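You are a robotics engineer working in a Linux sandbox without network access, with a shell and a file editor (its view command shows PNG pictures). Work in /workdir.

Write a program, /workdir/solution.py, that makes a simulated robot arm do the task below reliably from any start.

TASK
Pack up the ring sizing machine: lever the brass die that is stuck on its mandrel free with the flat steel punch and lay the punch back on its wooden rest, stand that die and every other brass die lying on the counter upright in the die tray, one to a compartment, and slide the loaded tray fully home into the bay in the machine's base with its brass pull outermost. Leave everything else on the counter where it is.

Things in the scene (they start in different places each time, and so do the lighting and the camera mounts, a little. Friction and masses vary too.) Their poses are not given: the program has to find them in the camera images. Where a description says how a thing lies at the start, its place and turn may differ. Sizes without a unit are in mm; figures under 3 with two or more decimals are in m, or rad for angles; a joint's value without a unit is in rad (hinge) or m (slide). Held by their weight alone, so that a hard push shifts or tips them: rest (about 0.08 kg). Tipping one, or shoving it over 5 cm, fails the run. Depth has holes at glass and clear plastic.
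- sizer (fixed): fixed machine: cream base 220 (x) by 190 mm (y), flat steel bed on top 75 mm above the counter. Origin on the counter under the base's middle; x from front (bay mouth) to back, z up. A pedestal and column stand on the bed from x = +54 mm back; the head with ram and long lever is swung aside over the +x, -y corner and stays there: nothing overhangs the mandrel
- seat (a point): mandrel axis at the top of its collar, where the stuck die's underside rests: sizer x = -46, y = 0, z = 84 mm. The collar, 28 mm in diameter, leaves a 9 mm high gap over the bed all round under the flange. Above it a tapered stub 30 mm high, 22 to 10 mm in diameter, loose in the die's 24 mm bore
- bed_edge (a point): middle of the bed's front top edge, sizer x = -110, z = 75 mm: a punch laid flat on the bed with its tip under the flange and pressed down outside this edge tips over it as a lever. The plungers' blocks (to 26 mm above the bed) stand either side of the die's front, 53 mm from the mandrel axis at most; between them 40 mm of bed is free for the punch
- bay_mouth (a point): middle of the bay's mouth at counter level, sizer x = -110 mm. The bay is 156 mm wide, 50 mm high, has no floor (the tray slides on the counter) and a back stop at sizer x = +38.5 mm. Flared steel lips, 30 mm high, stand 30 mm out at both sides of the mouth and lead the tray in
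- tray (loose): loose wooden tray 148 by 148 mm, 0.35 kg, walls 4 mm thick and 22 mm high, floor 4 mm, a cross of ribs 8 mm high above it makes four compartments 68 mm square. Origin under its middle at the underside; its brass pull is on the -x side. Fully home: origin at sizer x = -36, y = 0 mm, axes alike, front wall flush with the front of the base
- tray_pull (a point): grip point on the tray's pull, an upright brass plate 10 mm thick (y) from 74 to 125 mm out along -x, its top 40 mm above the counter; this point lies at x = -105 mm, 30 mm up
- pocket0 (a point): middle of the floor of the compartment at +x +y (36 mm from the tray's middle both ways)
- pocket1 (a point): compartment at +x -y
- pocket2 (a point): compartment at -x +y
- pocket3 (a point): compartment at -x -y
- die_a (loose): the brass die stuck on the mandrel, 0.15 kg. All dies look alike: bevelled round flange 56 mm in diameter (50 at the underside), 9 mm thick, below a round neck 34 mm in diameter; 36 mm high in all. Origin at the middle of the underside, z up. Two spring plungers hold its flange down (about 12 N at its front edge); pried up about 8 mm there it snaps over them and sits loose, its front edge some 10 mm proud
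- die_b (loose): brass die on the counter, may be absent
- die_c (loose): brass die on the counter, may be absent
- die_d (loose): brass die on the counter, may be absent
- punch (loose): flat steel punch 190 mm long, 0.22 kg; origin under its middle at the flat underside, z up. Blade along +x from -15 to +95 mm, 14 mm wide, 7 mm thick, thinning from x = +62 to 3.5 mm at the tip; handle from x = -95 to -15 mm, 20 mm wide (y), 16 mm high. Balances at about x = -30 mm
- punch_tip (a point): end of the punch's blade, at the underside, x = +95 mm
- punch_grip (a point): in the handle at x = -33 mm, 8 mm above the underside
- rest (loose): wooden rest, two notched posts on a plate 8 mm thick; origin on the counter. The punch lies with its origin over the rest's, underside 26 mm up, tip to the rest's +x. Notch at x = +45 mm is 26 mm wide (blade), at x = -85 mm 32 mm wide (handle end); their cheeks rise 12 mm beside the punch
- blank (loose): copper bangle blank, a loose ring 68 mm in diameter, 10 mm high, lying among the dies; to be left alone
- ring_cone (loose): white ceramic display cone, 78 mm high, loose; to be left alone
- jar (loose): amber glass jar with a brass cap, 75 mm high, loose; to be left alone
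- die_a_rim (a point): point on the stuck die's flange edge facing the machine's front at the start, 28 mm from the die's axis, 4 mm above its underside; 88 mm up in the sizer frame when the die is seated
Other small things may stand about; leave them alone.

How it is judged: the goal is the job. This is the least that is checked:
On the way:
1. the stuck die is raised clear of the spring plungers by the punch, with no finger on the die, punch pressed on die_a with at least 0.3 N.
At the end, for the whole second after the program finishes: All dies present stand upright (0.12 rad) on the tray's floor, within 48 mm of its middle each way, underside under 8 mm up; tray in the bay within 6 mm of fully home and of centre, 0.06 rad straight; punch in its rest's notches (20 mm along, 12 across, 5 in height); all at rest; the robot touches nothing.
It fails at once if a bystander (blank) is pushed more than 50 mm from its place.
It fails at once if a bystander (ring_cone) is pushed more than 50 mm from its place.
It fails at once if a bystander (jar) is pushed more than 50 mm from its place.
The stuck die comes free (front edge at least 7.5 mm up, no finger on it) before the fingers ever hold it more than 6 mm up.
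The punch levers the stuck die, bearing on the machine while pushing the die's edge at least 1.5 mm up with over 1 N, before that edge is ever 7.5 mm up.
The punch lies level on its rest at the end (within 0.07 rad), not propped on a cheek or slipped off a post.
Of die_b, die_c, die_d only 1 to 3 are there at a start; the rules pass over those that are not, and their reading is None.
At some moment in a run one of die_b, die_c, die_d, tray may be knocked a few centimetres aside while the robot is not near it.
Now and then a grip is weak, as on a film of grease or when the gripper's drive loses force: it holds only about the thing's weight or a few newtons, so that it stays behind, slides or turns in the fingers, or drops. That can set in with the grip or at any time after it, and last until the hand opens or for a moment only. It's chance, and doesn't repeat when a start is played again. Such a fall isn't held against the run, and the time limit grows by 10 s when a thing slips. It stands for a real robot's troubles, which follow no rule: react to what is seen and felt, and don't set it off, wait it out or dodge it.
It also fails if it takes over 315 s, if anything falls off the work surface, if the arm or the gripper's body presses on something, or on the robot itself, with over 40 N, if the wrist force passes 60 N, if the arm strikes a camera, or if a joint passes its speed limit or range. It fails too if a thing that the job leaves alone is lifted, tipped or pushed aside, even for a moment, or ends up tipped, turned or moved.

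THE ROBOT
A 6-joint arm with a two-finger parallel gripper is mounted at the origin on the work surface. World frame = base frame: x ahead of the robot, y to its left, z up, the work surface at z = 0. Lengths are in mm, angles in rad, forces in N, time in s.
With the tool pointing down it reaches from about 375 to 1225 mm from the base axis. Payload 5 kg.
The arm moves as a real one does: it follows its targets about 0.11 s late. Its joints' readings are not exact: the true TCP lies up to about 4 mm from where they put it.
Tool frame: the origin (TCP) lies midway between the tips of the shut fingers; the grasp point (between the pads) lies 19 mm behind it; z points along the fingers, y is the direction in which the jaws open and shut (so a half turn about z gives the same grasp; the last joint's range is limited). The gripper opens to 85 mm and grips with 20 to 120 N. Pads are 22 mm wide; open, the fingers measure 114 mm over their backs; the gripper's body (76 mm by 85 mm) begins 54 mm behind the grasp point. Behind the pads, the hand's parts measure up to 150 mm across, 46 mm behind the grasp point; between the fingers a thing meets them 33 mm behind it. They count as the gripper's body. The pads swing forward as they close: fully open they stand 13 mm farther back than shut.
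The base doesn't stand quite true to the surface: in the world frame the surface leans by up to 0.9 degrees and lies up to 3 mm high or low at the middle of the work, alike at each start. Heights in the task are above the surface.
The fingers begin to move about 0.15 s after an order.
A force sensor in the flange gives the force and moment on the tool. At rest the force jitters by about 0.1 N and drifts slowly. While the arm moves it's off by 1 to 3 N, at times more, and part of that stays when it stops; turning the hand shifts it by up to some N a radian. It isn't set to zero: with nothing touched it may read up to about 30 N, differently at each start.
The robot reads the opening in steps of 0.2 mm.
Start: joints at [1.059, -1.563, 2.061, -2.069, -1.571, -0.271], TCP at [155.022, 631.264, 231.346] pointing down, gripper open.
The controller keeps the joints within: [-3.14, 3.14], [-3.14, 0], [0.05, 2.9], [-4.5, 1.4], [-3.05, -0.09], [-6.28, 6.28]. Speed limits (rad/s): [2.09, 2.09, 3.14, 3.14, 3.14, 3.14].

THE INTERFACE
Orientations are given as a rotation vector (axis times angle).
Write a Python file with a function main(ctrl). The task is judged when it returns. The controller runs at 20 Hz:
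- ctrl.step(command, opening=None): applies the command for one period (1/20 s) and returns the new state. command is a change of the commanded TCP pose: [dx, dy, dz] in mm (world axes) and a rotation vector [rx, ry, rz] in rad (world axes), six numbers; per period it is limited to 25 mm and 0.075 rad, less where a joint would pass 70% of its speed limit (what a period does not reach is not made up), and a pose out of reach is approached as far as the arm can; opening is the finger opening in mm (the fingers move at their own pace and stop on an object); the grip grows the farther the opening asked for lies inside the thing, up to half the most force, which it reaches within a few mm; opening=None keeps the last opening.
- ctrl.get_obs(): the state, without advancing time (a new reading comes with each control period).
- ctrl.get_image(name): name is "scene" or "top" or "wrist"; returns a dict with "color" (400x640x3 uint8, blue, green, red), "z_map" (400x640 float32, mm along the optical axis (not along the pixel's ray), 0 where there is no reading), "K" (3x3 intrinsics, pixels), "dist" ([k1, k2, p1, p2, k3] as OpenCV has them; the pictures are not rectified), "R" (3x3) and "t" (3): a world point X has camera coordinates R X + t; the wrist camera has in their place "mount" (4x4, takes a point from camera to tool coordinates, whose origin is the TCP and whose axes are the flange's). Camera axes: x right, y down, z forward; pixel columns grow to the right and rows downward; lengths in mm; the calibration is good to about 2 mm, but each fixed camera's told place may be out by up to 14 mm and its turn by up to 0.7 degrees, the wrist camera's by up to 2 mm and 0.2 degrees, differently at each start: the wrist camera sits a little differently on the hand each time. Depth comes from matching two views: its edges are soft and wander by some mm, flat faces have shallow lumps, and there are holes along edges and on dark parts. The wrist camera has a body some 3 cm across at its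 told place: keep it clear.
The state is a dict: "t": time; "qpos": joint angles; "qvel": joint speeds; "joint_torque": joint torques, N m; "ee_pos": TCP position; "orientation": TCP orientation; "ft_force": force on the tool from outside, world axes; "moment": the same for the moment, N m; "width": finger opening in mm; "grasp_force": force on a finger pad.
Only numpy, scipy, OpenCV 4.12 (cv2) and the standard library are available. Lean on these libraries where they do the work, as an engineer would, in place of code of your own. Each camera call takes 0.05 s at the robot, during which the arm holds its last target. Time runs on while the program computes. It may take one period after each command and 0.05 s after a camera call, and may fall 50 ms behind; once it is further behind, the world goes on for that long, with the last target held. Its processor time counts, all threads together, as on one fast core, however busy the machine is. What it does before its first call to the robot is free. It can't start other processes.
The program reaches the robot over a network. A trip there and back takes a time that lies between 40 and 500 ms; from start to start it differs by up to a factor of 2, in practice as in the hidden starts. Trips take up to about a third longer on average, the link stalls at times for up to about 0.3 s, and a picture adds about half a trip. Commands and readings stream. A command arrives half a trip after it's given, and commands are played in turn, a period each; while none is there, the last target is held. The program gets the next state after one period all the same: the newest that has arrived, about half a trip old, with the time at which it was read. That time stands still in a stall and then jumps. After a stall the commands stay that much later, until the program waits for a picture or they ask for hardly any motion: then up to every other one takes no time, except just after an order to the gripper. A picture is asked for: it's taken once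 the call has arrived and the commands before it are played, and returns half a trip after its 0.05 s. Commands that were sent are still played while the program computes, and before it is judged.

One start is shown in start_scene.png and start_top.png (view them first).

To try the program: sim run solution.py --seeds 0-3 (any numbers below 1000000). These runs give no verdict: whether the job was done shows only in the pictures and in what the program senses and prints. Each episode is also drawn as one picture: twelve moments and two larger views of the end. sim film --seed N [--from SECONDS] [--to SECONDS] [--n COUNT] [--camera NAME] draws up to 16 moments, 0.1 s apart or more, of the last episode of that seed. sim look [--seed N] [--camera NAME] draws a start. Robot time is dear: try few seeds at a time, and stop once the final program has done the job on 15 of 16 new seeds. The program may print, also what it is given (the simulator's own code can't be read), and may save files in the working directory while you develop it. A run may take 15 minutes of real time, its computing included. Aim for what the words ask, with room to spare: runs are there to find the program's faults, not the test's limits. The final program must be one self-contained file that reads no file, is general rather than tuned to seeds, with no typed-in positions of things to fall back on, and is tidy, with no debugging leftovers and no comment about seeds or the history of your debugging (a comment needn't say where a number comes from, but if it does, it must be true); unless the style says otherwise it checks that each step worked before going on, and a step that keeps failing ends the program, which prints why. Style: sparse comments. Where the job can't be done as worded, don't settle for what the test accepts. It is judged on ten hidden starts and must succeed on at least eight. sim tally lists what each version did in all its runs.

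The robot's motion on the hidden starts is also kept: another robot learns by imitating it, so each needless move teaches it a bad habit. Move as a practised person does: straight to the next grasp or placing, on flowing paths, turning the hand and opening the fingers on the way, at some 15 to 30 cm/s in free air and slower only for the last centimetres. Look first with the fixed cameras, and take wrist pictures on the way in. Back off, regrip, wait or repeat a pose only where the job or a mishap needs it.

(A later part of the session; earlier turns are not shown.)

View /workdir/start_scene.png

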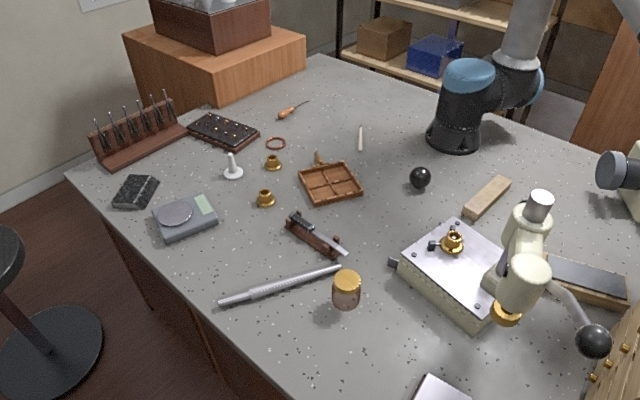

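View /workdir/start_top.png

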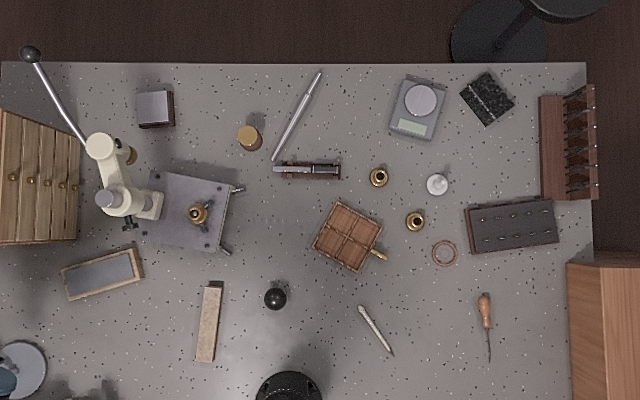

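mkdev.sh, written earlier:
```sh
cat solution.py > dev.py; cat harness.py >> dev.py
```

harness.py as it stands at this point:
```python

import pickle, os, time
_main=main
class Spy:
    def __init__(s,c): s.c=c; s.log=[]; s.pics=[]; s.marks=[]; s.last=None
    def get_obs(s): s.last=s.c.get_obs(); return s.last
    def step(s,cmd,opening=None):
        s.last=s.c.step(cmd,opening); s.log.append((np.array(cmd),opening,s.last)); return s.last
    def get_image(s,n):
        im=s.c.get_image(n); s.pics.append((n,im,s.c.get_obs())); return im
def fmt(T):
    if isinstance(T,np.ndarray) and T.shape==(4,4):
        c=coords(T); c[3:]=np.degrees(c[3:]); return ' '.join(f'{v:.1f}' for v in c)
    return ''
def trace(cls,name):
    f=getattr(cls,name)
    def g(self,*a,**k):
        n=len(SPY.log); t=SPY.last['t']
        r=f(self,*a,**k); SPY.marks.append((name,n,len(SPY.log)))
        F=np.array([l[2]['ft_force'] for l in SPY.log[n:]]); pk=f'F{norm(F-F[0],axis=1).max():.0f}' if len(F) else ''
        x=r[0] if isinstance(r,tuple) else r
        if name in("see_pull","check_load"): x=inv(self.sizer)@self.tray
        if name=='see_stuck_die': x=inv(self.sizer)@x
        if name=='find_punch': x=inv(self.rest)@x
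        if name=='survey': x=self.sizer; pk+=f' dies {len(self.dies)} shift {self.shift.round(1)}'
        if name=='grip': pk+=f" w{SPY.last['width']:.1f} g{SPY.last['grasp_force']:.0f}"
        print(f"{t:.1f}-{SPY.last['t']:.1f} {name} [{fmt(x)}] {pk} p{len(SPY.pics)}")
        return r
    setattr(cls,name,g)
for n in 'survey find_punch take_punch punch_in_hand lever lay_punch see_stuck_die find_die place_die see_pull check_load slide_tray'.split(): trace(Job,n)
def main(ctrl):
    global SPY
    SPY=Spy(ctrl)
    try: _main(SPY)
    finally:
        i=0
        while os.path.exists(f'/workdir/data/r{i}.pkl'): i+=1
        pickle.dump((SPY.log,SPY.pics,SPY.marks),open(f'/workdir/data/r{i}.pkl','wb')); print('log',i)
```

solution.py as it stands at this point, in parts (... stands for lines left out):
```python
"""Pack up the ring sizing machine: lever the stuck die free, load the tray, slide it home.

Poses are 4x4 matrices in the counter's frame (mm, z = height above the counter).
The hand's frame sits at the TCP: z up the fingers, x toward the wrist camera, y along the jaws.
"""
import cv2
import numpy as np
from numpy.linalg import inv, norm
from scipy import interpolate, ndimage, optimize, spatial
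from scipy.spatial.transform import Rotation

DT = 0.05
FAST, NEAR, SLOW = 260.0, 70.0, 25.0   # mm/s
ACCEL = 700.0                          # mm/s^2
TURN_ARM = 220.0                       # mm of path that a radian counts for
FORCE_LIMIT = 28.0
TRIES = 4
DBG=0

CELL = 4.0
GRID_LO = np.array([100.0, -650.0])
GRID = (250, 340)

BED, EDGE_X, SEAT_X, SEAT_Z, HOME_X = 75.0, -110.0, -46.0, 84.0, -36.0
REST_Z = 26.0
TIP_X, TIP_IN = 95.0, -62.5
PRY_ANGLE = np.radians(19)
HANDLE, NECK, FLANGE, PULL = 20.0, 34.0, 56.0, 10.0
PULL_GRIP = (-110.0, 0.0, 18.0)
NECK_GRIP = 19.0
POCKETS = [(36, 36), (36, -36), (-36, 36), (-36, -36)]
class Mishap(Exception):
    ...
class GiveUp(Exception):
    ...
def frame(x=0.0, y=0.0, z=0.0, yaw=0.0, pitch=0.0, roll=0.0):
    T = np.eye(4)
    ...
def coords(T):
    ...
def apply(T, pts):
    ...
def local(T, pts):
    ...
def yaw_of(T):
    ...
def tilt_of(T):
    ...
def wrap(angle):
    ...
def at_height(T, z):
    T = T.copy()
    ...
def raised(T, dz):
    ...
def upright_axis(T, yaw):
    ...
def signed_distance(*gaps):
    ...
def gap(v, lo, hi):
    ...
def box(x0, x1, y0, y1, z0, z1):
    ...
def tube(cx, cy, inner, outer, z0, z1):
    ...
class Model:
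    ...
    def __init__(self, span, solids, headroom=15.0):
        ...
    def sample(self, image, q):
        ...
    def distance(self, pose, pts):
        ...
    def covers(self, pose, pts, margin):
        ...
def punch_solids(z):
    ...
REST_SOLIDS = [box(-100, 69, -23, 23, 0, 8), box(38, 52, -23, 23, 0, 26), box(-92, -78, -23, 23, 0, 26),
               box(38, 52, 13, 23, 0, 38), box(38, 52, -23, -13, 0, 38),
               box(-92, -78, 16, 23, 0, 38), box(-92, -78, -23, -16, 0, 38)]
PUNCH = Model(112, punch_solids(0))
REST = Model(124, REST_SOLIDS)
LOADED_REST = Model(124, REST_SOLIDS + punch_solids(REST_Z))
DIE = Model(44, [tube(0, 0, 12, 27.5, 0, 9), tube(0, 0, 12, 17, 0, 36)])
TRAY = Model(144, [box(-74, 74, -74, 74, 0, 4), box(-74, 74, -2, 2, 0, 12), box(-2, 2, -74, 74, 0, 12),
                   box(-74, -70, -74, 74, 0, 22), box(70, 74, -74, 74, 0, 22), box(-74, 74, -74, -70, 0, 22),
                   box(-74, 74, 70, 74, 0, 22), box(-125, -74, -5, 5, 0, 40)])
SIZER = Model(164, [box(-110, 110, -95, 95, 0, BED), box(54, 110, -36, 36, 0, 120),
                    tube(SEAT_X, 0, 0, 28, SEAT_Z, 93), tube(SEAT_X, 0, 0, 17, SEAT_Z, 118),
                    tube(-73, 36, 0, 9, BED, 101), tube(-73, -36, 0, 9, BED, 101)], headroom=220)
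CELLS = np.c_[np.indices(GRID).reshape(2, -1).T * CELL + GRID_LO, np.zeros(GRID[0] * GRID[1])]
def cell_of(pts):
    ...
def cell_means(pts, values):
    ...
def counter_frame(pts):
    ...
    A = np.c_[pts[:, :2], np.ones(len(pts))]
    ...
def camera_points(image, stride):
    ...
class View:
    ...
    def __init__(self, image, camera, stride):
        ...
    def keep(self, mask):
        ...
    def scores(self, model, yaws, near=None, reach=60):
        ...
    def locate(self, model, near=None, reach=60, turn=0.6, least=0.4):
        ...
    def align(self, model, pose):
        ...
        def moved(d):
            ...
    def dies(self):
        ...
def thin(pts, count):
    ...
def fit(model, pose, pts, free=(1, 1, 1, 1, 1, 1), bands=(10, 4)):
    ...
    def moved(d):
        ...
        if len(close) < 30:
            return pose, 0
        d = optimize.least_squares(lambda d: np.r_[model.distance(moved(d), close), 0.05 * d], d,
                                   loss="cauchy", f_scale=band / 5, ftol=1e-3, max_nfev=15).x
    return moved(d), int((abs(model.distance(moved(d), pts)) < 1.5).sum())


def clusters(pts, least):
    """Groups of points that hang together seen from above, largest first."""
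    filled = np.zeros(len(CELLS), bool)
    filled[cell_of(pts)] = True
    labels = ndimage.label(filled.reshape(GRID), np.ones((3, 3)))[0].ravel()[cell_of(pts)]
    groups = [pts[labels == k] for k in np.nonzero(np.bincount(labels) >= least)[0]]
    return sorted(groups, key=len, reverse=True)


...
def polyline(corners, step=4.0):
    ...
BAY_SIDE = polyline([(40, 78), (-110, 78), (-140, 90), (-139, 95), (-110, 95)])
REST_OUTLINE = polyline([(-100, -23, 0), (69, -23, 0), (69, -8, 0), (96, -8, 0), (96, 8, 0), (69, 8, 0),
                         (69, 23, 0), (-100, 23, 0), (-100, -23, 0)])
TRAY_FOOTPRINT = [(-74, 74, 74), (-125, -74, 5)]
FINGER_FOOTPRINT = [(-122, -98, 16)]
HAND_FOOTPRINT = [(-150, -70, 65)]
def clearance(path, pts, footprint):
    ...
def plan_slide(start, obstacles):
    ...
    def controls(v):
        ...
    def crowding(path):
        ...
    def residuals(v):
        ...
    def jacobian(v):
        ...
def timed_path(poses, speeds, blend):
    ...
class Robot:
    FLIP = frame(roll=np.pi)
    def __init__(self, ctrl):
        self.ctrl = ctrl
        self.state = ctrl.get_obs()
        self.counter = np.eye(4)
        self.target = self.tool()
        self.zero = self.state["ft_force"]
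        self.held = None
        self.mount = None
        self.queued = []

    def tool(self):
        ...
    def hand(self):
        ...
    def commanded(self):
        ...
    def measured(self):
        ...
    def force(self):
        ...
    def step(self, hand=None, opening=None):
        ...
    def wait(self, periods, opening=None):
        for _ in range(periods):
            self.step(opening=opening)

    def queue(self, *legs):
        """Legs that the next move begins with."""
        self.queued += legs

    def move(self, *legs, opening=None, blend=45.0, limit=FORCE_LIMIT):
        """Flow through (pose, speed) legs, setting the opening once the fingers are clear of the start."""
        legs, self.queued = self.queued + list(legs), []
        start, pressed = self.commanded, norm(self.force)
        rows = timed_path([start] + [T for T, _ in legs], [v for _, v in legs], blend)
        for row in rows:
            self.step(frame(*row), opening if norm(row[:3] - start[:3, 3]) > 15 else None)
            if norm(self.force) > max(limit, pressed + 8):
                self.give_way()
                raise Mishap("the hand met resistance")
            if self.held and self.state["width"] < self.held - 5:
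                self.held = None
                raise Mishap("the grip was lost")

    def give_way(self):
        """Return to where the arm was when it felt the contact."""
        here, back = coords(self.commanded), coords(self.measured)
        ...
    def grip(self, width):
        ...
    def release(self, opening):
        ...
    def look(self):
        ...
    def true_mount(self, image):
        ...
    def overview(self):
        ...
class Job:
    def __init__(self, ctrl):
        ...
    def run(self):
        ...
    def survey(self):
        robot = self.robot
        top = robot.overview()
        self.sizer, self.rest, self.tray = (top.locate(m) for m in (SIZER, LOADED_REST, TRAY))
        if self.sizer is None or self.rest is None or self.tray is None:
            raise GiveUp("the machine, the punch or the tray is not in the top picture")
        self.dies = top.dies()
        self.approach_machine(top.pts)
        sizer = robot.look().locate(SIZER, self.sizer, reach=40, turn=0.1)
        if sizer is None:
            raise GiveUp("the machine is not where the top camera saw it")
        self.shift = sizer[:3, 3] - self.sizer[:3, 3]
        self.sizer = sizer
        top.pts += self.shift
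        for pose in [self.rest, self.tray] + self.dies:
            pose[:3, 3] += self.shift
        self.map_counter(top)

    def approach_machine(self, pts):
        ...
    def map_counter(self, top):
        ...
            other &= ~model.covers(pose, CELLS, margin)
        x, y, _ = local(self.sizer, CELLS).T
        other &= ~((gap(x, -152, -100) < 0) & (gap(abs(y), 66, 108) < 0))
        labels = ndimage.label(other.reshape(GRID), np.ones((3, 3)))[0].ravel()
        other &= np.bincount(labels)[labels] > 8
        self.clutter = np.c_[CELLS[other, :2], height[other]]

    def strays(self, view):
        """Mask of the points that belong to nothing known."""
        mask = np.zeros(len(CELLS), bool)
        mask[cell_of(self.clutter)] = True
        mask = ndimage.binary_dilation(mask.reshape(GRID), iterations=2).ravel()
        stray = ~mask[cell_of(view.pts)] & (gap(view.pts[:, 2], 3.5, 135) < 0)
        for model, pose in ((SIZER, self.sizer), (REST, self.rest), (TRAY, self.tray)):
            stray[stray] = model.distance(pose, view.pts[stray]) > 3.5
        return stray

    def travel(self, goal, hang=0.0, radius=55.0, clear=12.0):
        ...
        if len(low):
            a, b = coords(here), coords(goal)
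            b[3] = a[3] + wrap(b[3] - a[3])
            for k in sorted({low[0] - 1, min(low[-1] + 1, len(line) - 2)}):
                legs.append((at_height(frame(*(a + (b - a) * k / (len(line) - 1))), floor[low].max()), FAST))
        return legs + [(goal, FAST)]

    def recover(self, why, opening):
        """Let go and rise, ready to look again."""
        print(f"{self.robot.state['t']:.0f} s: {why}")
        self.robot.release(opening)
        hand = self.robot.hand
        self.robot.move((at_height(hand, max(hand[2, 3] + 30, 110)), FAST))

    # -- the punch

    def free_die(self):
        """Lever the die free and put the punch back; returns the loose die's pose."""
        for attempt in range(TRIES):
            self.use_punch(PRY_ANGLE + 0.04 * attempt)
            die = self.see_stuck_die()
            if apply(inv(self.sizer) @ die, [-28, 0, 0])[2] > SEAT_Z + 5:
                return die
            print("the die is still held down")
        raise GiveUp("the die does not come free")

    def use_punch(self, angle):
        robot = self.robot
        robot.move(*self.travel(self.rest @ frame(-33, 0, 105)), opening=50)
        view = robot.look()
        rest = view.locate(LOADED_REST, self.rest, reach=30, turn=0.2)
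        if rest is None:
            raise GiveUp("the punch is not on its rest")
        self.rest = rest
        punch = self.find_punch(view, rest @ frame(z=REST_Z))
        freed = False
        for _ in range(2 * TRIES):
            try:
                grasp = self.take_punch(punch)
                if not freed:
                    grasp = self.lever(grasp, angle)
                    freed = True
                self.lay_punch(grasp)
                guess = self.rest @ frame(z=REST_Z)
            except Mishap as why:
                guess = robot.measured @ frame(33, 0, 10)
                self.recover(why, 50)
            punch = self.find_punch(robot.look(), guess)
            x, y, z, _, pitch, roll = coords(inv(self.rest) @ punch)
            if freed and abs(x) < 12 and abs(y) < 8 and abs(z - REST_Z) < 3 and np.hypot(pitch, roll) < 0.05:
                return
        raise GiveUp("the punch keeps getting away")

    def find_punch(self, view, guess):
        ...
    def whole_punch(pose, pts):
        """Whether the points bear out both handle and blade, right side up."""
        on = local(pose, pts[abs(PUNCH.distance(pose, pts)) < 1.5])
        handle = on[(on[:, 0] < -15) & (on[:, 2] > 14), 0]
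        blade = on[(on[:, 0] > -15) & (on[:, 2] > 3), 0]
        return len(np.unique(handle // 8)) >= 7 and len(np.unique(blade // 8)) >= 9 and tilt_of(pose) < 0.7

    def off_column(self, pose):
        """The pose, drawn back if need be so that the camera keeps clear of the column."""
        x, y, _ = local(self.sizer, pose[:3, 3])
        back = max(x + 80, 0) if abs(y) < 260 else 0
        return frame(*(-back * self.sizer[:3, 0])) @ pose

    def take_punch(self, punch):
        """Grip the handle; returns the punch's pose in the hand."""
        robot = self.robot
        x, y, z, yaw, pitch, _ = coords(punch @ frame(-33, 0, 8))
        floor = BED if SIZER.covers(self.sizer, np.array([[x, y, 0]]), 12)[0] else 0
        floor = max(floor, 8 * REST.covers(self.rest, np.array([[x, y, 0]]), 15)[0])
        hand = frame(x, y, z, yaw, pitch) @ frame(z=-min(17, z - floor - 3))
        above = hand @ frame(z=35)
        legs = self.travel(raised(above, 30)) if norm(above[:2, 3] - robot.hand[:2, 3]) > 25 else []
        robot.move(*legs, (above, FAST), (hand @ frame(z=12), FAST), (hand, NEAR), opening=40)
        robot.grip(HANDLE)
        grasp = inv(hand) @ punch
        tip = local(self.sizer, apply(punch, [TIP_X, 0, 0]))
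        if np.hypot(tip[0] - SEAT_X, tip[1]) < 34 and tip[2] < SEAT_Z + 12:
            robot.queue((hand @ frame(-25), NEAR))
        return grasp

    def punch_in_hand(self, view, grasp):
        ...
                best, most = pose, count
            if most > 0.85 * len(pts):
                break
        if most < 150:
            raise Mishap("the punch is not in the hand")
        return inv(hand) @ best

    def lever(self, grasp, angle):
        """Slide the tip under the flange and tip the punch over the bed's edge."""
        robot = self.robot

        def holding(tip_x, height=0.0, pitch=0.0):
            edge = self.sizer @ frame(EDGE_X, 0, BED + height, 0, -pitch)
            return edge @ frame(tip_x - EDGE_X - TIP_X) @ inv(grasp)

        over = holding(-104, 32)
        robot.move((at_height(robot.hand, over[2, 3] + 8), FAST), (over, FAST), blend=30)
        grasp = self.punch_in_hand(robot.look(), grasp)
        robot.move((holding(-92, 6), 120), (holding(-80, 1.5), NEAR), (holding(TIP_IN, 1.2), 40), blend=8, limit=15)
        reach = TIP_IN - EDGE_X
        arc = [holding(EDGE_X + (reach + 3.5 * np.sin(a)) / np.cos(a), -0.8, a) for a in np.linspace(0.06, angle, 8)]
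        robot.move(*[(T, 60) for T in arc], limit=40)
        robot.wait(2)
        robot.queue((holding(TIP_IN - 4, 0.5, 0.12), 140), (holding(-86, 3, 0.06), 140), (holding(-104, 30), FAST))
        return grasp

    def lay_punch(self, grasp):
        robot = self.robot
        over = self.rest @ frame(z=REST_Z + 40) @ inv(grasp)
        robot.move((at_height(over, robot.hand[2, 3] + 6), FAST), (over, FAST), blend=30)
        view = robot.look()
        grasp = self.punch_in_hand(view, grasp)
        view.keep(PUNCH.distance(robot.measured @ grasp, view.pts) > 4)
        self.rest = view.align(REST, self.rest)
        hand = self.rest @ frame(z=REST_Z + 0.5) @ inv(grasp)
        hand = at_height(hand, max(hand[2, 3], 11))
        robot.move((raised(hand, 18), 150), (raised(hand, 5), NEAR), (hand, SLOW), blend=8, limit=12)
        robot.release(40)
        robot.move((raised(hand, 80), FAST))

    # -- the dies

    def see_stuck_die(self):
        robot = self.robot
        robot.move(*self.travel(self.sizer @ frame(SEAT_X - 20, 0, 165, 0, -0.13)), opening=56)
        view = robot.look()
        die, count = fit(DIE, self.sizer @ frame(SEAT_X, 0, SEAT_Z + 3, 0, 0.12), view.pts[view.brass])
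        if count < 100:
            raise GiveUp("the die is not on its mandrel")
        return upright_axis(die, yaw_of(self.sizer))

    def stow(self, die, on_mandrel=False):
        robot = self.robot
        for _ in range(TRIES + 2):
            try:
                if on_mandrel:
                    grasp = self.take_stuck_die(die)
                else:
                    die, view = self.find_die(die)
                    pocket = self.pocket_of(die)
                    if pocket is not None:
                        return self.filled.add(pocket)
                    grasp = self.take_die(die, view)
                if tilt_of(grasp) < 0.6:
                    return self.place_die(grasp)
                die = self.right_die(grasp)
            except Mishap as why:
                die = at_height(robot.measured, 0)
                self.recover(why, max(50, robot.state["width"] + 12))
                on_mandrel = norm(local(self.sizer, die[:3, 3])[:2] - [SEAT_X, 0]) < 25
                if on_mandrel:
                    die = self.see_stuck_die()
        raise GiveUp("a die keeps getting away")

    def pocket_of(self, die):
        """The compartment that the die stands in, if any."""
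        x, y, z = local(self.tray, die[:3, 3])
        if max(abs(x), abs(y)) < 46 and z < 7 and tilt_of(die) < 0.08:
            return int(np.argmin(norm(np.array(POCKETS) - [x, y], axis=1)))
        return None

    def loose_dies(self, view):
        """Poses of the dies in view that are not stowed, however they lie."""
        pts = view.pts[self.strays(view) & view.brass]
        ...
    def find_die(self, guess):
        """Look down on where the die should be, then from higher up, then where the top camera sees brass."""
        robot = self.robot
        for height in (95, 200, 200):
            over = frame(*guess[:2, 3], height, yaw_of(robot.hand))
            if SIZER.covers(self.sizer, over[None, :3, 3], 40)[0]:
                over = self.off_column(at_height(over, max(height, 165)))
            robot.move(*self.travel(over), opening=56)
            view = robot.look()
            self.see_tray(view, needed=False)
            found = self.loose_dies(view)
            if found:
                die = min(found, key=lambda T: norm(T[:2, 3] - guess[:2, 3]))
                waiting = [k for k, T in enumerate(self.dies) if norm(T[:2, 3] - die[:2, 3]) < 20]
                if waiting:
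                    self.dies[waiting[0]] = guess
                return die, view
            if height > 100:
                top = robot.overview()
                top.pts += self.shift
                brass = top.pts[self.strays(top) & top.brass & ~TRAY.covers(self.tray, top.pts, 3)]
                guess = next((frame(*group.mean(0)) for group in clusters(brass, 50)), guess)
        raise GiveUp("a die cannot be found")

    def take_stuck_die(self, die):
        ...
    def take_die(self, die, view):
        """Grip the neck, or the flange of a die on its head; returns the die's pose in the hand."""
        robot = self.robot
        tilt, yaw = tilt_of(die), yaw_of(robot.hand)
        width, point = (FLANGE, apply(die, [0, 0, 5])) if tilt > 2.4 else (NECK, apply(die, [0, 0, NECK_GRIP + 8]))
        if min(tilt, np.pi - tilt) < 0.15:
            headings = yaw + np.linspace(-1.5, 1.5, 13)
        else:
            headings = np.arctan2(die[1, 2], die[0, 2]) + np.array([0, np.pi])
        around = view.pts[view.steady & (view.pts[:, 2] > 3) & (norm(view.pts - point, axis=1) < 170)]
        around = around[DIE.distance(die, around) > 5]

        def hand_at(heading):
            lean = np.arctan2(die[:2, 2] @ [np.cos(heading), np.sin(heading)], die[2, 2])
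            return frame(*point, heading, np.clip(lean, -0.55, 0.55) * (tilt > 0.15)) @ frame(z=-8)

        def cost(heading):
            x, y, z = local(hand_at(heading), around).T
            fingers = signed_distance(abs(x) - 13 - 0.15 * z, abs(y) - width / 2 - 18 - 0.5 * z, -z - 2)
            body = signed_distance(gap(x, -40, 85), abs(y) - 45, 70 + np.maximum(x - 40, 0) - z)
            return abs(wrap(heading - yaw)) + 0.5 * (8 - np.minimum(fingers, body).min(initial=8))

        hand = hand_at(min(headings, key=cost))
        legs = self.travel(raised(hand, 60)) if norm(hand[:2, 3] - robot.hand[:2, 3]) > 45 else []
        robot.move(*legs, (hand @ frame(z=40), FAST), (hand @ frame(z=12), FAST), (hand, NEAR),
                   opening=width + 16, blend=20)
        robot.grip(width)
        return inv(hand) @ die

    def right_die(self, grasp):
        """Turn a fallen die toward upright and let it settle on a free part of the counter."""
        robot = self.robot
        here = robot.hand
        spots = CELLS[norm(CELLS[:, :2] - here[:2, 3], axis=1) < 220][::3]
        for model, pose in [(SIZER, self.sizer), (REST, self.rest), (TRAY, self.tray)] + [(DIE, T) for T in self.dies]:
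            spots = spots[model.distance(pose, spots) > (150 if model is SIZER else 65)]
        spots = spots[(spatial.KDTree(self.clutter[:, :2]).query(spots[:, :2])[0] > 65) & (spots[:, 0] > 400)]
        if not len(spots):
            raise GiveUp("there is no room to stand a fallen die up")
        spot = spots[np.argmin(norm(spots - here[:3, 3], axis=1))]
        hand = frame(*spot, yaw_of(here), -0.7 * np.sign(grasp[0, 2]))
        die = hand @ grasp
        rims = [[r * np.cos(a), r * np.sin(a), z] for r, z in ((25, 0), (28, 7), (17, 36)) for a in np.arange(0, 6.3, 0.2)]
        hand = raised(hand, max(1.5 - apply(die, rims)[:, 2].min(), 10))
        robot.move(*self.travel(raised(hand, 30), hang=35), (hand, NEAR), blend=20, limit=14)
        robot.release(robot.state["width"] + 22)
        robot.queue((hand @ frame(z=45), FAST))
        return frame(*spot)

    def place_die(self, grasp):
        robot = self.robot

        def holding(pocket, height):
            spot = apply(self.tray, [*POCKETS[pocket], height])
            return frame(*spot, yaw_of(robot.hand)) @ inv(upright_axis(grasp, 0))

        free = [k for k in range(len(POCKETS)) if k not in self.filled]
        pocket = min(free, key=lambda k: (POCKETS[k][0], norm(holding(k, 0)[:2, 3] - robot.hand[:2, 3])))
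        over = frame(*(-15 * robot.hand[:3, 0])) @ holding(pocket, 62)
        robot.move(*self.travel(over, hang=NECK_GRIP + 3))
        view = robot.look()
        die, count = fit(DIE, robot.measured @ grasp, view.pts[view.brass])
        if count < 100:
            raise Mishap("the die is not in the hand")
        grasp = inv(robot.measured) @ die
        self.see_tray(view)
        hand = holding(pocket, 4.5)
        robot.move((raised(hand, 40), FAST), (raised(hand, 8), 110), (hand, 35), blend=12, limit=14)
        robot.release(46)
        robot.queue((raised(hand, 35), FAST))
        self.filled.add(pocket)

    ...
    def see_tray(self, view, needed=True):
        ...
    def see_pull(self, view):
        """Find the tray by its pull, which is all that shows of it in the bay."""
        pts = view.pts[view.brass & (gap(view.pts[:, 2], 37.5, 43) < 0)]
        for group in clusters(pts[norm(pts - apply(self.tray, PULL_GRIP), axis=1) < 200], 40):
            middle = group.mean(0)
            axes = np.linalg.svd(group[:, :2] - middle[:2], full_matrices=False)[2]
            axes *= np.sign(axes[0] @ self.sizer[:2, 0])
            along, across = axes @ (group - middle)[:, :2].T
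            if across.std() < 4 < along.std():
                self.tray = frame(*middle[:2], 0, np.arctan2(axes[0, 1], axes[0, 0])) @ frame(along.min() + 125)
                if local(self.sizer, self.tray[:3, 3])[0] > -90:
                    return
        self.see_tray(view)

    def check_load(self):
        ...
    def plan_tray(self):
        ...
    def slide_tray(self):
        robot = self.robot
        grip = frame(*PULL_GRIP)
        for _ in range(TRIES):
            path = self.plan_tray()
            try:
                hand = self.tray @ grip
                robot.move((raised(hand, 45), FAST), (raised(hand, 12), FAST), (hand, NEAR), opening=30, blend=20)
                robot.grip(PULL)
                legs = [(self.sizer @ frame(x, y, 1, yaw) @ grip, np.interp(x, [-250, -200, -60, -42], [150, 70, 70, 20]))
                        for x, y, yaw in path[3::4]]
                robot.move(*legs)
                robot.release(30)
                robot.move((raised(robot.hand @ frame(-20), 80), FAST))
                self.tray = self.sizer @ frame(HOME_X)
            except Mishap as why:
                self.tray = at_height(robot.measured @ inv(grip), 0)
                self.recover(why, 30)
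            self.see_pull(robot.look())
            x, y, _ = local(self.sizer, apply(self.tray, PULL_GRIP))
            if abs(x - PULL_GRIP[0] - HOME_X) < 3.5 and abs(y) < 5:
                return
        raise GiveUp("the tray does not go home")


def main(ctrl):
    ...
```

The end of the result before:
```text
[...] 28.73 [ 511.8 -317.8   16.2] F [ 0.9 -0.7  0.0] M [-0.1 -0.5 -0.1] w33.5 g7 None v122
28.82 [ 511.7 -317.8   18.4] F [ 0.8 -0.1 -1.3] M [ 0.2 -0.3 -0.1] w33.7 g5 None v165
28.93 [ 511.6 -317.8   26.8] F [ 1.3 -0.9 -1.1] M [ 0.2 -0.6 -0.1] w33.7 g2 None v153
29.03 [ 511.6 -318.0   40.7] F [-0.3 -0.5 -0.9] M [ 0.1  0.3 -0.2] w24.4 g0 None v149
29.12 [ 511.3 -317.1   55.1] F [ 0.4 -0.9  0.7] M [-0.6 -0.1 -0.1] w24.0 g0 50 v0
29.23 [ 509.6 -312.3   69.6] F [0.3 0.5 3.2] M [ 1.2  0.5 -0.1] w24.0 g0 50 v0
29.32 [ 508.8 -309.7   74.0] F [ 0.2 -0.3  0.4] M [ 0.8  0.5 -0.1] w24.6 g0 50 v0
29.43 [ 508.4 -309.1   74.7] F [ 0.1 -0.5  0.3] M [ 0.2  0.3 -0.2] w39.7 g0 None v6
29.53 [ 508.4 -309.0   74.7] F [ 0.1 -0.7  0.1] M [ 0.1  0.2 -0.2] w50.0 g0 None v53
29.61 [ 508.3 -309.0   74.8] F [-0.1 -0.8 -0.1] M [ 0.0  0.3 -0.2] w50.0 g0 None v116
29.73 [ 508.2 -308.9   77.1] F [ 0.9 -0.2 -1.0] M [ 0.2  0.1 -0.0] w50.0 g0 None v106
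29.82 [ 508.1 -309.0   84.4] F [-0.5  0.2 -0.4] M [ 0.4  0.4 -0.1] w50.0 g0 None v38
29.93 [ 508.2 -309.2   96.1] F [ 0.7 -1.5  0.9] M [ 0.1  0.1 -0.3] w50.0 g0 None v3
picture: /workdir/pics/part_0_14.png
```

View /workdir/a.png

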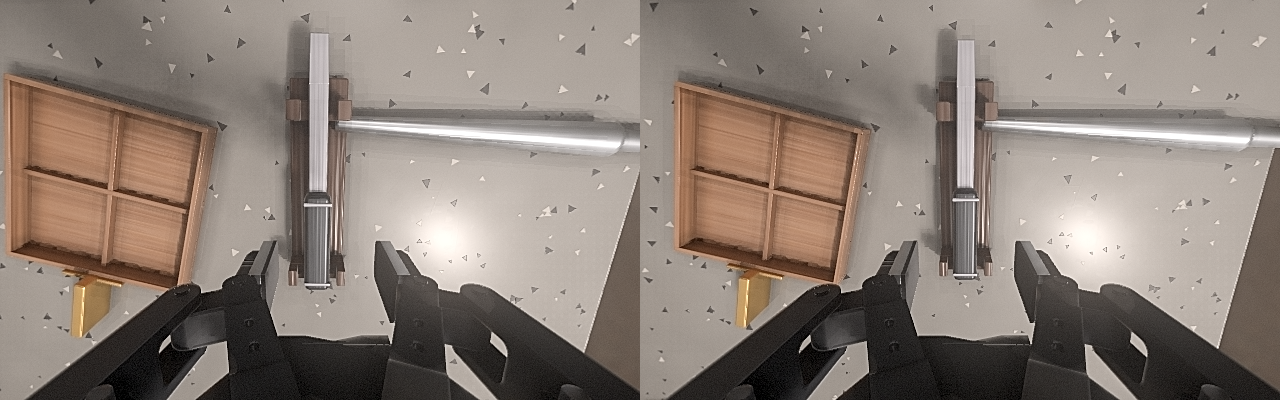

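```bash
cd /workdir; python3 - <<'E'
s=open('solution.py').read()
def rep(a,b,n=1):
    global s
    assert s.count(a)>=1,a
    s=s.replace(a,b)
def between(a,b,new):
    global s
    i=s.index(a); j=s.index(b,i); s=s[:i]+new+s[j:]
rep("FORCE_LIMIT = 28.0\n","FORCE_LIMIT = 28.0\nFIRM = 35.0                            # N on a pad\n")
rep("blend=45.0, limit=FORCE_LIMIT):","blend=45.0, limit=FORCE_LIMIT, firm=False):")
rep('''                raise Mishap("the grip was lost")
''','''                raise Mishap("the grip was lost")
            self.weak_for = self.weak_for + 1 if self.held and self.state["grasp_force"] < FIRM else 0
            if firm and self.weak_for > 1:
                raise Mishap("the grip went weak")
''')
rep("        self.mount = None\n","        self.weak_for = 0\n        self.mount = None\n")
rep('''def clusters(pts, least):''','''def hand_room(hand, opening, pts):
    """Least distance of the points from the fingers, the gripper's body and the camera."""
    x, y, z = local(hand, pts).T
    fingers = signed_distance(abs(x) - 12 - 0.12 * z, abs(y) - opening / 2 - 8 - 0.45 * z, -z)
    body = signed_distance(gap(x, -40, 85), abs(y) - 45, 70 + np.maximum(x - 40, 0) - z)
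    return np.minimum(fingers, body).min(initial=50)


def clusters(pts, least):''')
rep('''    def recover(self, why, opening):
        """Let go and rise, ready to look again."""
        print(f"{self.robot.state['t']:.0f} s: {why}")
        self.robot.release(opening)
        hand = self.robot.hand
        self.robot.move((at_height(hand, max(hand[2, 3] + 30, 110)), FAST))
''','''    def above_fixtures(self, hand, opening):
        """The pose, lifted if need be until the fingertips clear counter, machine, rest and tray."""
        tips = [[x, side * (opening / 2 + y), z]
                for x in (-11, 0, 11) for y in (0, 6) for z in (1, 8, 15) for side in (1, -1)]
        for lift in range(60):
            pts = apply(raised(hand, lift), tips)
            if min(pts[:, 2].min(), *(model.distance(pose, pts).min() for model, pose in self.fixtures)) > 2.5:
                break
        return raised(hand, lift)

    def recover(self, why, opening):
        """Let go and rise, ready to look again."""
        robot = self.robot
        print(f"{robot.state['t']:.0f} s: {why}")
        robot.release(opening)
        x, y, z, yaw, _, _ = coords(robot.hand)
        robot.move((robot.hand @ frame(z=20), FAST), (frame(x, y, max(z + 30, 115), yaw), FAST), limit=40)
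''')
rep('''    def strays(self, view):''','''    @property
    def fixtures(self):
        return (SIZER, self.sizer), (REST, self.rest), (TRAY, self.tray)

    def strays(self, view):''')
rep("in ((SIZER, self.sizer), (REST, self.rest), (TRAY, self.tray)):","in self.fixtures:")
rep("in [(SIZER, self.sizer), (REST, self.rest), (TRAY, self.tray)] + [(DIE, T) for T in self.dies]:","in [*self.fixtures, *((DIE, T) for T in self.dies)]:")
between("        punch = self.find_punch(view, rest @","    def off_column",'''        punch, view = self.find_punch(view, rest @ frame(z=REST_Z))
        levered = False
        for _ in range(2 * TRIES):
            try:
                grasp = self.take_punch(punch, view)
                if abs(coords(punch)[5]) > 0.8:
                    self.right_punch(grasp, -np.sign(coords(punch)[5]))
                else:
                    if not levered:
                        grasp = self.lever(grasp, angle)
                        levered = True
                    self.lay_punch(grasp)
                guess = robot.hand @ frame(33, 0, -72)
            except Mishap as why:
                guess = robot.measured @ frame(33, 0, 10)
                self.recover(why, 50)
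            punch, view = self.find_punch(robot.look(), guess)
            x, y, z, yaw, pitch, roll = coords(inv(self.rest) @ punch)
            if levered and abs(x) < 12 and abs(y) < 8 and abs(z - REST_Z) < 3 and norm([yaw / 4, pitch, roll]) < 0.05:
                return
        raise GiveUp("the punch keeps getting away")

    def find_punch(self, view, guess):
        """The punch's pose, however it lies; looks again from higher up if it is not wholly in view."""
        robot = self.robot
        for attempt in range(TRIES):
            steel = self.strays(view) & ~view.brass
            pts, firm = view.pts[steel], view.pts[steel & view.steady]
            starts = [guess, self.rest @ frame(z=REST_Z)]
            groups = [group for group in clusters(firm, 100) if np.ptp(group, axis=0).max() > 45][:2]
            for roll in (0, np.pi / 2, -np.pi / 2, np.pi):
                starts += [start for group in groups for start in self.punch_starts(group, roll)]
            for start in starts:
                punch = fit(PUNCH, start, pts)[0]
                if self.bears_out_punch(punch, firm):
                    return punch, view
            if groups:
                middle = groups[0].mean(0)
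            elif attempt:
                middle = self.spot_from_top(brass=False, default=guess[:3, 3])
            else:
                middle = guess[:3, 3]
            over = frame(*middle[:2], 190 + 30 * attempt, yaw_of(robot.hand)) @ frame(-35)
            robot.move(*self.travel(self.off_column(over)), opening=85)
            view = robot.look()
            self.see_tray(view, needed=False)
            self.rest = self.rest if (rest := view.locate(REST, self.rest, 30, 0.3, 0.7)) is None else rest
        raise GiveUp("the punch cannot be found")

    @staticmethod
    def punch_starts(group, roll):
        """Poses that put the tip or the butt at either end of an oblong group of points."""
        middle = group.mean(0)
        axis = np.linalg.svd(group - middle, full_matrices=False)[2][0]
        for outward in (axis, -axis):
            end = middle + outward * ((group - middle) @ outward).max()
            heading = frame(*end, np.arctan2(outward[1], outward[0]), -np.arcsin(outward[2]))
            yield heading @ frame(-TIP_X, 0, -5, roll=roll) @ frame(z=-3)
            yield heading @ frame(-TIP_X, 0, -7, np.pi, roll=roll) @ frame(z=-8)

    @staticmethod
    def bears_out_punch(pose, pts):
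        """Whether handle and blade are both seen, with hardly a point out of place."""
        distance = abs(PUNCH.distance(pose, pts))
        x = local(pose, pts[distance < 1.5])[:, 0]
        seen = np.unique(x // 8)
        return (seen < -2).sum() >= 6 and (seen >= 0).sum() >= 7 and len(x) > 0.95 * (distance < 12).sum()

    def spot_from_top(self, brass, default):
        """Where the top camera sees the largest stray thing of brass, or of steel."""
        top = self.robot.overview()
        top.pts += self.shift
        stray = self.strays(top) & (top.brass == brass) & (top.pts[:, 2] > 7) & top.steady
        for model, pose in self.fixtures:
            stray &= model.distance(pose, top.pts) > 7
        groups = clusters(top.pts[stray], 25)
        return groups[0].mean(0) if groups else default

''')
between("    def take_punch(self","    def lever(",'''    def take_punch(self, punch, view):
        """Grip the handle where there is room for the fingers; returns the punch's pose in the hand."""
        robot = self.robot
        yaw, pitch, roll = coords(punch)[3:]
        quarters = np.round(roll / (np.pi / 2))
        around = view.pts[view.steady & (norm(view.pts - apply(punch, [-45, 0, 8]), axis=1) < 170)]
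        around = around[PUNCH.distance(punch, around) > 4]
        options = []
        for x in (-33, -45, -57):
            for depth in (17, 11, 5):
                point = apply(punch, [x, 0, 8])
                hand = frame(*point, yaw, np.clip(pitch, -0.3, 0.3), np.clip(roll - quarters * np.pi / 2, -0.3, 0.3))
                hand = self.above_fixtures(hand @ frame(z=-depth), 34)
                if local(hand, point)[2] > 0 and hand_room(hand, 34, around) > 1.5:
                    options.append((local(hand, point)[2] + x / 4, hand))
        if not options:
            raise GiveUp("the punch lies where the fingers cannot get at it")
        hand = max(options, key=lambda option: option[0])[1]
        far = norm(hand[:2, 3] - robot.hand[:2, 3]) > 40 or abs(wrap(yaw - yaw_of(robot.hand))) > 0.4
        legs = self.travel(hand @ frame(z=75)) if far else []
        robot.move(*legs, (hand @ frame(z=35), FAST), (hand @ frame(z=12), FAST), (hand, NEAR), opening=34)
        robot.grip(16 if quarters % 2 else HANDLE)
        x, y, z = local(self.sizer, apply(punch, [TIP_X, 0, 0]))
        if np.hypot(x - SEAT_X, y) < 34 and z < SEAT_Z + 12:
            robot.queue((hand @ frame(-28), NEAR))
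        elif x > EDGE_X - 10 and abs(y) < 78 and z < 50:
            robot.queue((raised(hand, 3) @ frame(EDGE_X - 15 - x), NEAR))
        return inv(hand) @ punch

    def right_punch(self, grasp, sense):
        """Roll a fallen punch toward its underside and let it drop onto the counter."""
        robot = self.robot
        hand = frame(*self.free_spot([(-60, 0), (0, 0), (60, 0), (120, 0), (0, -70 * sense)], 40)[:2], 24,
                     yaw_of(robot.hand), 0, 0.95 * sense)
        robot.move(*self.travel(raised(hand, 45), hang=12, radius=130), (hand, NEAR), blend=20, limit=14)
        robot.release(40)
        robot.move((hand @ frame(z=35), FAST), (frame(*hand[:2, 3], 110, yaw_of(hand)), FAST), opening=50)

    def free_spot(self, outline, room):
        """The nearest place on the counter with room round these points of the hand's frame."""
        here = self.robot.hand
        spots = CELLS[(norm(CELLS[:, :2] - here[:2, 3], axis=1) < 300) & (CELLS[:, 0] > 380)][::5]
        clutter = spatial.KDTree(self.clutter[:, :2])
        for offset in outline:
            pts = spots + apply(frame(yaw=yaw_of(here)), [*offset, 0])
            free = clutter.query(pts[:, :2])[0] > room
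            for model, pose in [*self.fixtures, *((DIE, T) for T in self.dies)]:
                free &= model.distance(pose, pts) > room + 60 * (model is SIZER)
            spots = spots[free]
        if not len(spots):
            raise GiveUp("there is no room on the counter to right a fallen thing")
        return spots[np.argmin(norm(spots - here[:3, 3], axis=1))]

    def punch_in_hand(self, view, grasp):
        """The punch's pose in the hand; the jaws leave it free only to slide and to pitch."""
        hand = self.robot.measured
        pts = view.pts[view.steady & (abs(local(hand, view.pts)[:, 1]) < 12) & (view.pts[:, 2] > 44) & ~view.brass]
        pts = pts[SIZER.distance(self.sizer, pts) > 4]
        x, _, z, _, pitch, _ = coords(grasp)
        best, most = None, 0
        for dx, dz, turn in itertools.product((0, 22, -22), (0, 12, -10), (0, 0.2, -0.2, 0.4, -0.4)):
            start = hand @ frame(0, 0, dz + 17, 0, turn) @ frame(x + dx, 0, z - 17, 0, pitch)
            pose, count = fit(PUNCH, start, pts, free=(1, 0, 1, 0, 1, 0))
            if count > most:
                best, most = pose, count
            if most >= 0.93 * len(pts):
                break
        if most < 150:
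            raise Mishap("the punch is not in the hand")
        return inv(hand) @ best

''')
rep('''        robot.move((at_height(robot.hand, over[2, 3] + 8), FAST), (over, FAST), blend=30)
        grasp = self''','''        legs = [(at_height(robot.hand, over[2, 3] + 8), FAST)]
        if abs(wrap(yaw_of(over) - yaw_of(robot.hand))) > 0.6:
            legs = [(raised(legs[0][0], 30), FAST), (raised(over, 38), FAST)]
        robot.move(*legs, (over, FAST), blend=30)
        grasp = self''')
rep('''        robot.wait(2)
''','''        if robot.weak_for > 16:
            # The die cannot have moved, so its flange holds the punch while the hand takes a new grip.
            robot.move((holding(TIP_IN, 0, 0.11), 100), limit=40)
            raise Mishap("the grip is too weak to lever with")
        robot.wait(2)
''')
rep("frame(z=REST_Z + 40) @","frame(z=REST_Z + 50) @")
rep("        hand = at_height(hand, max(hand[2, 3], 11))\n","        hand = self.above_fixtures(hand, 34)\n")
rep("        robot.release(40)\n        robot.move((raised(hand, 80), FAST))","        robot.release(34)\n        robot.move((raised(hand, 80), FAST), opening=44)")
# dies
rep('''            if apply(inv(self.sizer) @ die, [-28, 0, 0])[2] > SEAT_Z + 5:
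                return die
            print("the die is still held down")
        raise GiveUp("the die does not come free")
''','''            if not self.held_down(die):
                return die
            print("the die is still held down")
        raise GiveUp("the die does not come free")

    def held_down(self, die):
        return die is not None and apply(inv(self.sizer) @ die, [-28, 0, 0])[2] < SEAT_Z + 5
''')
rep("returns the loose die's pose.","returns what see_stuck_die then sees.")
rep('''    def see_stuck_die(self):
''','''    def see_stuck_die(self):
        """The pose of the die on the mandrel, or None if it has come off."""
''')
rep('''        if count < 100:
            raise GiveUp("the die is not on its mandrel")
        return upright''','''        if count < 300 or norm(local(self.sizer, die[:3, 3])[:2] - [SEAT_X, 0]) > 9:
            return None
        return upright''')
between("    def stow(self","    def pocket_of",'''    def stow(self, die, on_mandrel=False):
        robot = self.robot
        for _ in range(TRIES + 2):
            if die is None:
                die, on_mandrel = self.sizer @ frame(EDGE_X), False
            try:
                if on_mandrel:
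                    grasp = self.take_stuck_die(die)
                else:
                    die, view = self.find_die(die)
                    pocket = self.pocket_of(die)
                    if pocket is not None:
                        return self.filled.add(pocket)
                    grasp = self.take_die(die, view)
                if tilt_of(grasp) < 0.6:
                    return self.place_die(grasp)
                die = self.right_die(grasp)
            except Mishap as why:
                die = at_height(robot.measured, 0)
                self.recover(why, np.clip(robot.state["width"] + 14, 48, 85))
                on_mandrel = norm(local(self.sizer, die[:3, 3])[:2] - [SEAT_X, 0]) < 35
                if on_mandrel:
                    die = self.see_stuck_die()
                    if self.held_down(die):
                        die = self.free_die()
        raise GiveUp("a die keeps getting away")

''')
between("                top = robot.overview()\n                top.pts += self.shift\n                brass","        raise GiveUp(\"a die cannot",'''                guess = frame(*self.spot_from_top(brass=True, default=guess[:3, 3]))
''')
between("            x, y, z = local(hand_at(heading), around).T","        legs = self.travel(raised(hand, 60))",'''            room = hand_room(hand_at(heading), width + 16, around)
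            return abs(wrap(heading - yaw)) + 0.5 * max(8 - room, 0)

        hand = self.above_fixtures(hand_at(min(headings, key=cost)), width + 16)
        while hand_room(hand, width + 16, around) < 0.5:
            hand = hand @ frame(z=1)
            if local(hand, point)[2] < -4:
                raise GiveUp("a die lies where the fingers cannot get at it")
''')
between("        here = robot.hand\n        spots = CELLS[norm","        die = hand @ grasp",'''        sense = np.sign(grasp[0, 2])
        spot = self.free_spot([(0, 0), (-60 * sense, 0), (35 * sense, 0)], 50)
        hand = frame(*spot, yaw_of(robot.hand), -0.7 * sense)
''')
rep("hand = holding(pocket, 4.5)","hand = holding(pocket, 5)")
rep("                robot.move(*legs)\n","                robot.move(*legs, firm=True)\n")
rep("along.min() + 125)","along.min() + 124)")
rep("if abs(x - PULL_GRIP[0] - HOME_X) < 3.5 and abs(y) < 5:","if -3.5 < x - PULL_GRIP[0] - HOME_X < 6 and abs(y) < 5:")
rep("import cv2\n","import itertools\n\nimport cv2\n")
open('solution.py','w').write(s)

h=open('harness.py').read()
h=h.replace("        s.last=s.c.step(cmd,opening);","""        f=s.fault
        if f and f.get('n') is not None:
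            if opening is not None: s.want=opening
            f['n']+=1; k=f['n']-f['delay']
            if k==0: print('INJECT',f['fn'],f['mode'],round(s.last['t'],1),s.last['ee_pos'].round()); f['w']=s.last['width']
            if k>=0:
                if opening is not None and opening>f['w']+4: s.fault=None
                elif k>=f['len']: opening=s.want; s.fault=None
                else: opening=f['w']+(7 if f['mode']=='drop' else f['dw'])
        elif opening is not None: s.want=opening
        s.last=s.c.step(cmd,opening);""").replace("s.last=None","s.last=None; s.fault=None")
h=h.replace("        r=f(self,*a,**k);","""        F=SPY.fault
        if F and F['fn']==name and F.get('n') is None:
            F['skip']-=1
            if F['skip']<0: F['n']=0
        r=f(self,*a,**k);""")
h=h.replace("    try: _main(SPY)","""    if os.path.exists('/workdir/inject.txt'):
        rng=np.random.default_rng(int(abs(ctrl.get_obs()['ft_force'][0])*1e6)); L=eval(open('/workdir/inject.txt').read())
        fn,skip,lo,hi,mode,ln,dw=L[rng.integers(len(L))]; SPY.fault=dict(fn=fn,skip=skip,delay=int(rng.integers(lo,hi)),mode=mode,len=ln,dw=dw)
    try: _main(SPY)""")
h=h.replace("see_pull check_load slide_tray","see_pull check_load slide_tray right_die right_punch take_die")
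open('harness.py','w').write(h)
E
sh mkdev.sh; echo "[('lever',0,14,36,'drop',4,0),('lay_punch',0,14,44,'drop',4,0)]" > inject.txt; sim run dev.py --seeds 18-21 > o.txt; grep -vE "place_die|take_die|find_die|drawn" o.txt
```

```text
seed 18: ran (24.08 s, 3.0 s of it while the program computed)
  peaks (forces smoothed over 0.04 s; joint_speed as a share of its limit): {'wrist_N': 7.48, 'joint_speed': 0.23}
  printed:
    0.0-4.4 survey [603.2 317.6 0.0 76.6 0.0 0.0] F3 dies 1 shift [ -1.7 -10.5   0. ] p2
    6.7-6.7 find_punch [-1.0 0.2 25.8 -0.4 -0.1 -0.5]  p3
    6.7-8.1 take_punch [33.0 0.0 9.0 -0.0 0.0 0.0] F14 p3
    10.4-10.4 punch_in_hand [33.0 0.0 8.6 0.0 0.0 -0.0]  p4
    8.1-13.1 lever [33.0 0.0 8.6 0.0 0.0 -0.0] F8 p4
    INJECT lay_punch drop 14.7 [590.  28. 101.]
    15 s: the grip was lost
    stopped: the punch cannot be found
    log 16
seed 19: ran (59.51 s, 3.7 s of it while the program computed)
  peaks (forces smoothed over 0.04 s; joint_speed as a share of its limit): {'wrist_N': 8.73, 'joint_speed': 0.43}
  printed:
    0.0-4.5 survey [562.5 264.6 0.0 76.1 0.0 0.0] F4 dies 3 shift [ -4.5 -17.2   0. ] p2
    6.6-6.6 find_punch [-0.6 0.1 25.9 0.3 -0.1 -0.4]  p3
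    6.6-8.0 take_punch [33.0 0.0 9.0 0.0 0.0 -0.0] F2 p3
    INJECT lever drop 8.8 [648. -75.  88.]
    9 s: the grip was lost
    10.7-12.3 find_punch [42.0 74.2 10.1 -6.2 -0.0 -92.3] F1 p5
    12.3-14.4 take_punch [33.0 -8.0 5.0 -0.0 -0.0 -90.0] F6 p5
    14.4-19.0 right_punch [] F9 p5
    19.4-19.4 find_punch [-97.4 -55.8 10.0 1.7 -0.2 -90.1]  p6
    19.4-21.2 take_punch [33.0 -8.0 5.0 0.0 -0.0 -90.0] F3 p6
    21.2-25.5 right_punch [] F7 p6
    25.9-25.9 find_punch [-102.0 -71.8 10.0 2.8 -0.1 -91.5]  p7
    25.9-27.6 take_punch [33.0 -8.0 5.0 0.0 -0.0 -90.0] F4 p7
    27.6-31.9 right_punch [] F7 p7
    32.3-32.3 find_punch [-108.5 -73.3 10.0 5.7 -0.1 -90.8]  p8
    32.3-34.0 take_punch [33.0 -8.0 5.0 0.0 0.0 -90.0] F3 p8
    34.0-38.3 right_punch [] F6 p8
    38.7-38.7 find_punch [-100.3 -74.9 10.0 9.4 -0.1 -90.9]  p9
    38.7-40.5 take_punch [33.0 -8.0 5.0 0.0 0.0 -90.0] F3 p9
    40.5-44.8 right_punch [] F8 p9
    45.2-45.2 find_punch [-92.2 -80.3 9.7 13.6 -0.1 -87.8]  p10
    45.2-46.7 take_punch [33.0 -8.0 5.0 -0.0 0.0 -90.0] F3 p10
    46.7-51.0 right_punch [] F7 p10
    51.4-51.4 find_punch [-88.4 -88.5 10.0 15.6 -0.1 -90.9]  p11
    51.4-53.3 take_punch [33.0 -8.0 5.0 0.0 0.0 -90.0] F3 p11
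    53.3-57.6 right_punch [] F7 p11
    57.9-57.9 find_punch [-99.1 -77.6 10.2 15.4 0.0 92.5]  p12
    stopped: the punch keeps getting away
    log 18
seed 20: ran (55.65 s, 1.84 s of it while the program computed)
  peaks (forces smoothed over 0.04 s; joint_speed as a share of its limit): {'wrist_N': 9.85, 'joint_speed': 0.34}
  printed:
    0.0-4.9 survey [483.6 166.0 0.0 84.9 0.0 0.0] F4 dies 2 shift [5.9 6.2 0. ] p2
    7.0-7.0 find_punch [-0.5 -0.2 25.8 -0.2 -0.1 -0.5]  p3
    7.0-8.4 take_punch [33.0 0.0 9.0 0.0 0.0 0.0] F3 p3
    INJECT lever drop 9.8 [535. -97. 102.]
    10 s: the punch is not in the hand
    11.8-11.8 find_punch [44.4 153.7 16.1 3.5 -7.6 -0.0]  p5
    11.8-13.6 take_punch [31.3 0.0 -3.9 0.0 0.0 0.0] F9 p5
    15.2-15.2 punch_in_hand [30.7 0.0 -5.1 0.0 0.0 -0.0]  p6
    13.6-17.9 lever [30.7 0.0 -5.1 0.0 0.0 -0.0] F12 p6
    20.6-20.6 punch_in_hand [30.9 0.0 -5.2 0.0 0.0 -0.0]  p7
    17.9-22.5 lay_punch [] F7 p7
    22.9-22.9 find_punch [-0.2 0.2 25.8 -0.3 -0.1 0.3]  p8
    22.9-25.1 see_stuck_die [-43.0 0.3 86.9 0.0 14.1 0.0] F3 p9
    45.4-47.1 check_load [-252.0 -23.7 0.0 6.6 0.0 0.0] F4 p15
    54.2-54.2 see_pull [-35.6 0.9 0.0 0.3 0.0 0.0]  p16
    47.1-54.2 slide_tray [] F6 p16
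    done
    log 17
seed 21: ran (21.6 s, 2.86 s of it while the program computed)
  peaks (forces smoothed over 0.04 s; joint_speed as a share of its limit): {'wrist_N': 4.74, 'joint_speed': 0.39}
  printed:
    0.0-4.7 survey [594.1 147.3 0.0 76.9 0.0 0.0] F3 dies 1 shift [ -9.1 -15.    0. ] p2
    6.9-6.9 find_punch [-0.6 -0.3 25.9 0.1 -0.1 0.4]  p3
    6.9-8.3 take_punch [33.0 0.0 9.0 0.0 -0.0 -0.0] F3 p3
    INJECT lever drop 9.8 [ 576. -119.   99.]
    10.6-10.6 punch_in_hand [29.3 0.0 -42.7 -0.0 -16.0 0.0]  p4
    11 s: the grip was lost
    12.3-13.8 find_punch [125.8 88.9 31.4 -174.8 6.7 179.5] F2 p6
    18 s: the grip did not take
    19.8-19.8 find_punch [122.3 90.3 31.0 5.2 -7.0 178.5]  p7
    stopped: the punch lies where the fingers cannot get at it
    log 15
4 run
```

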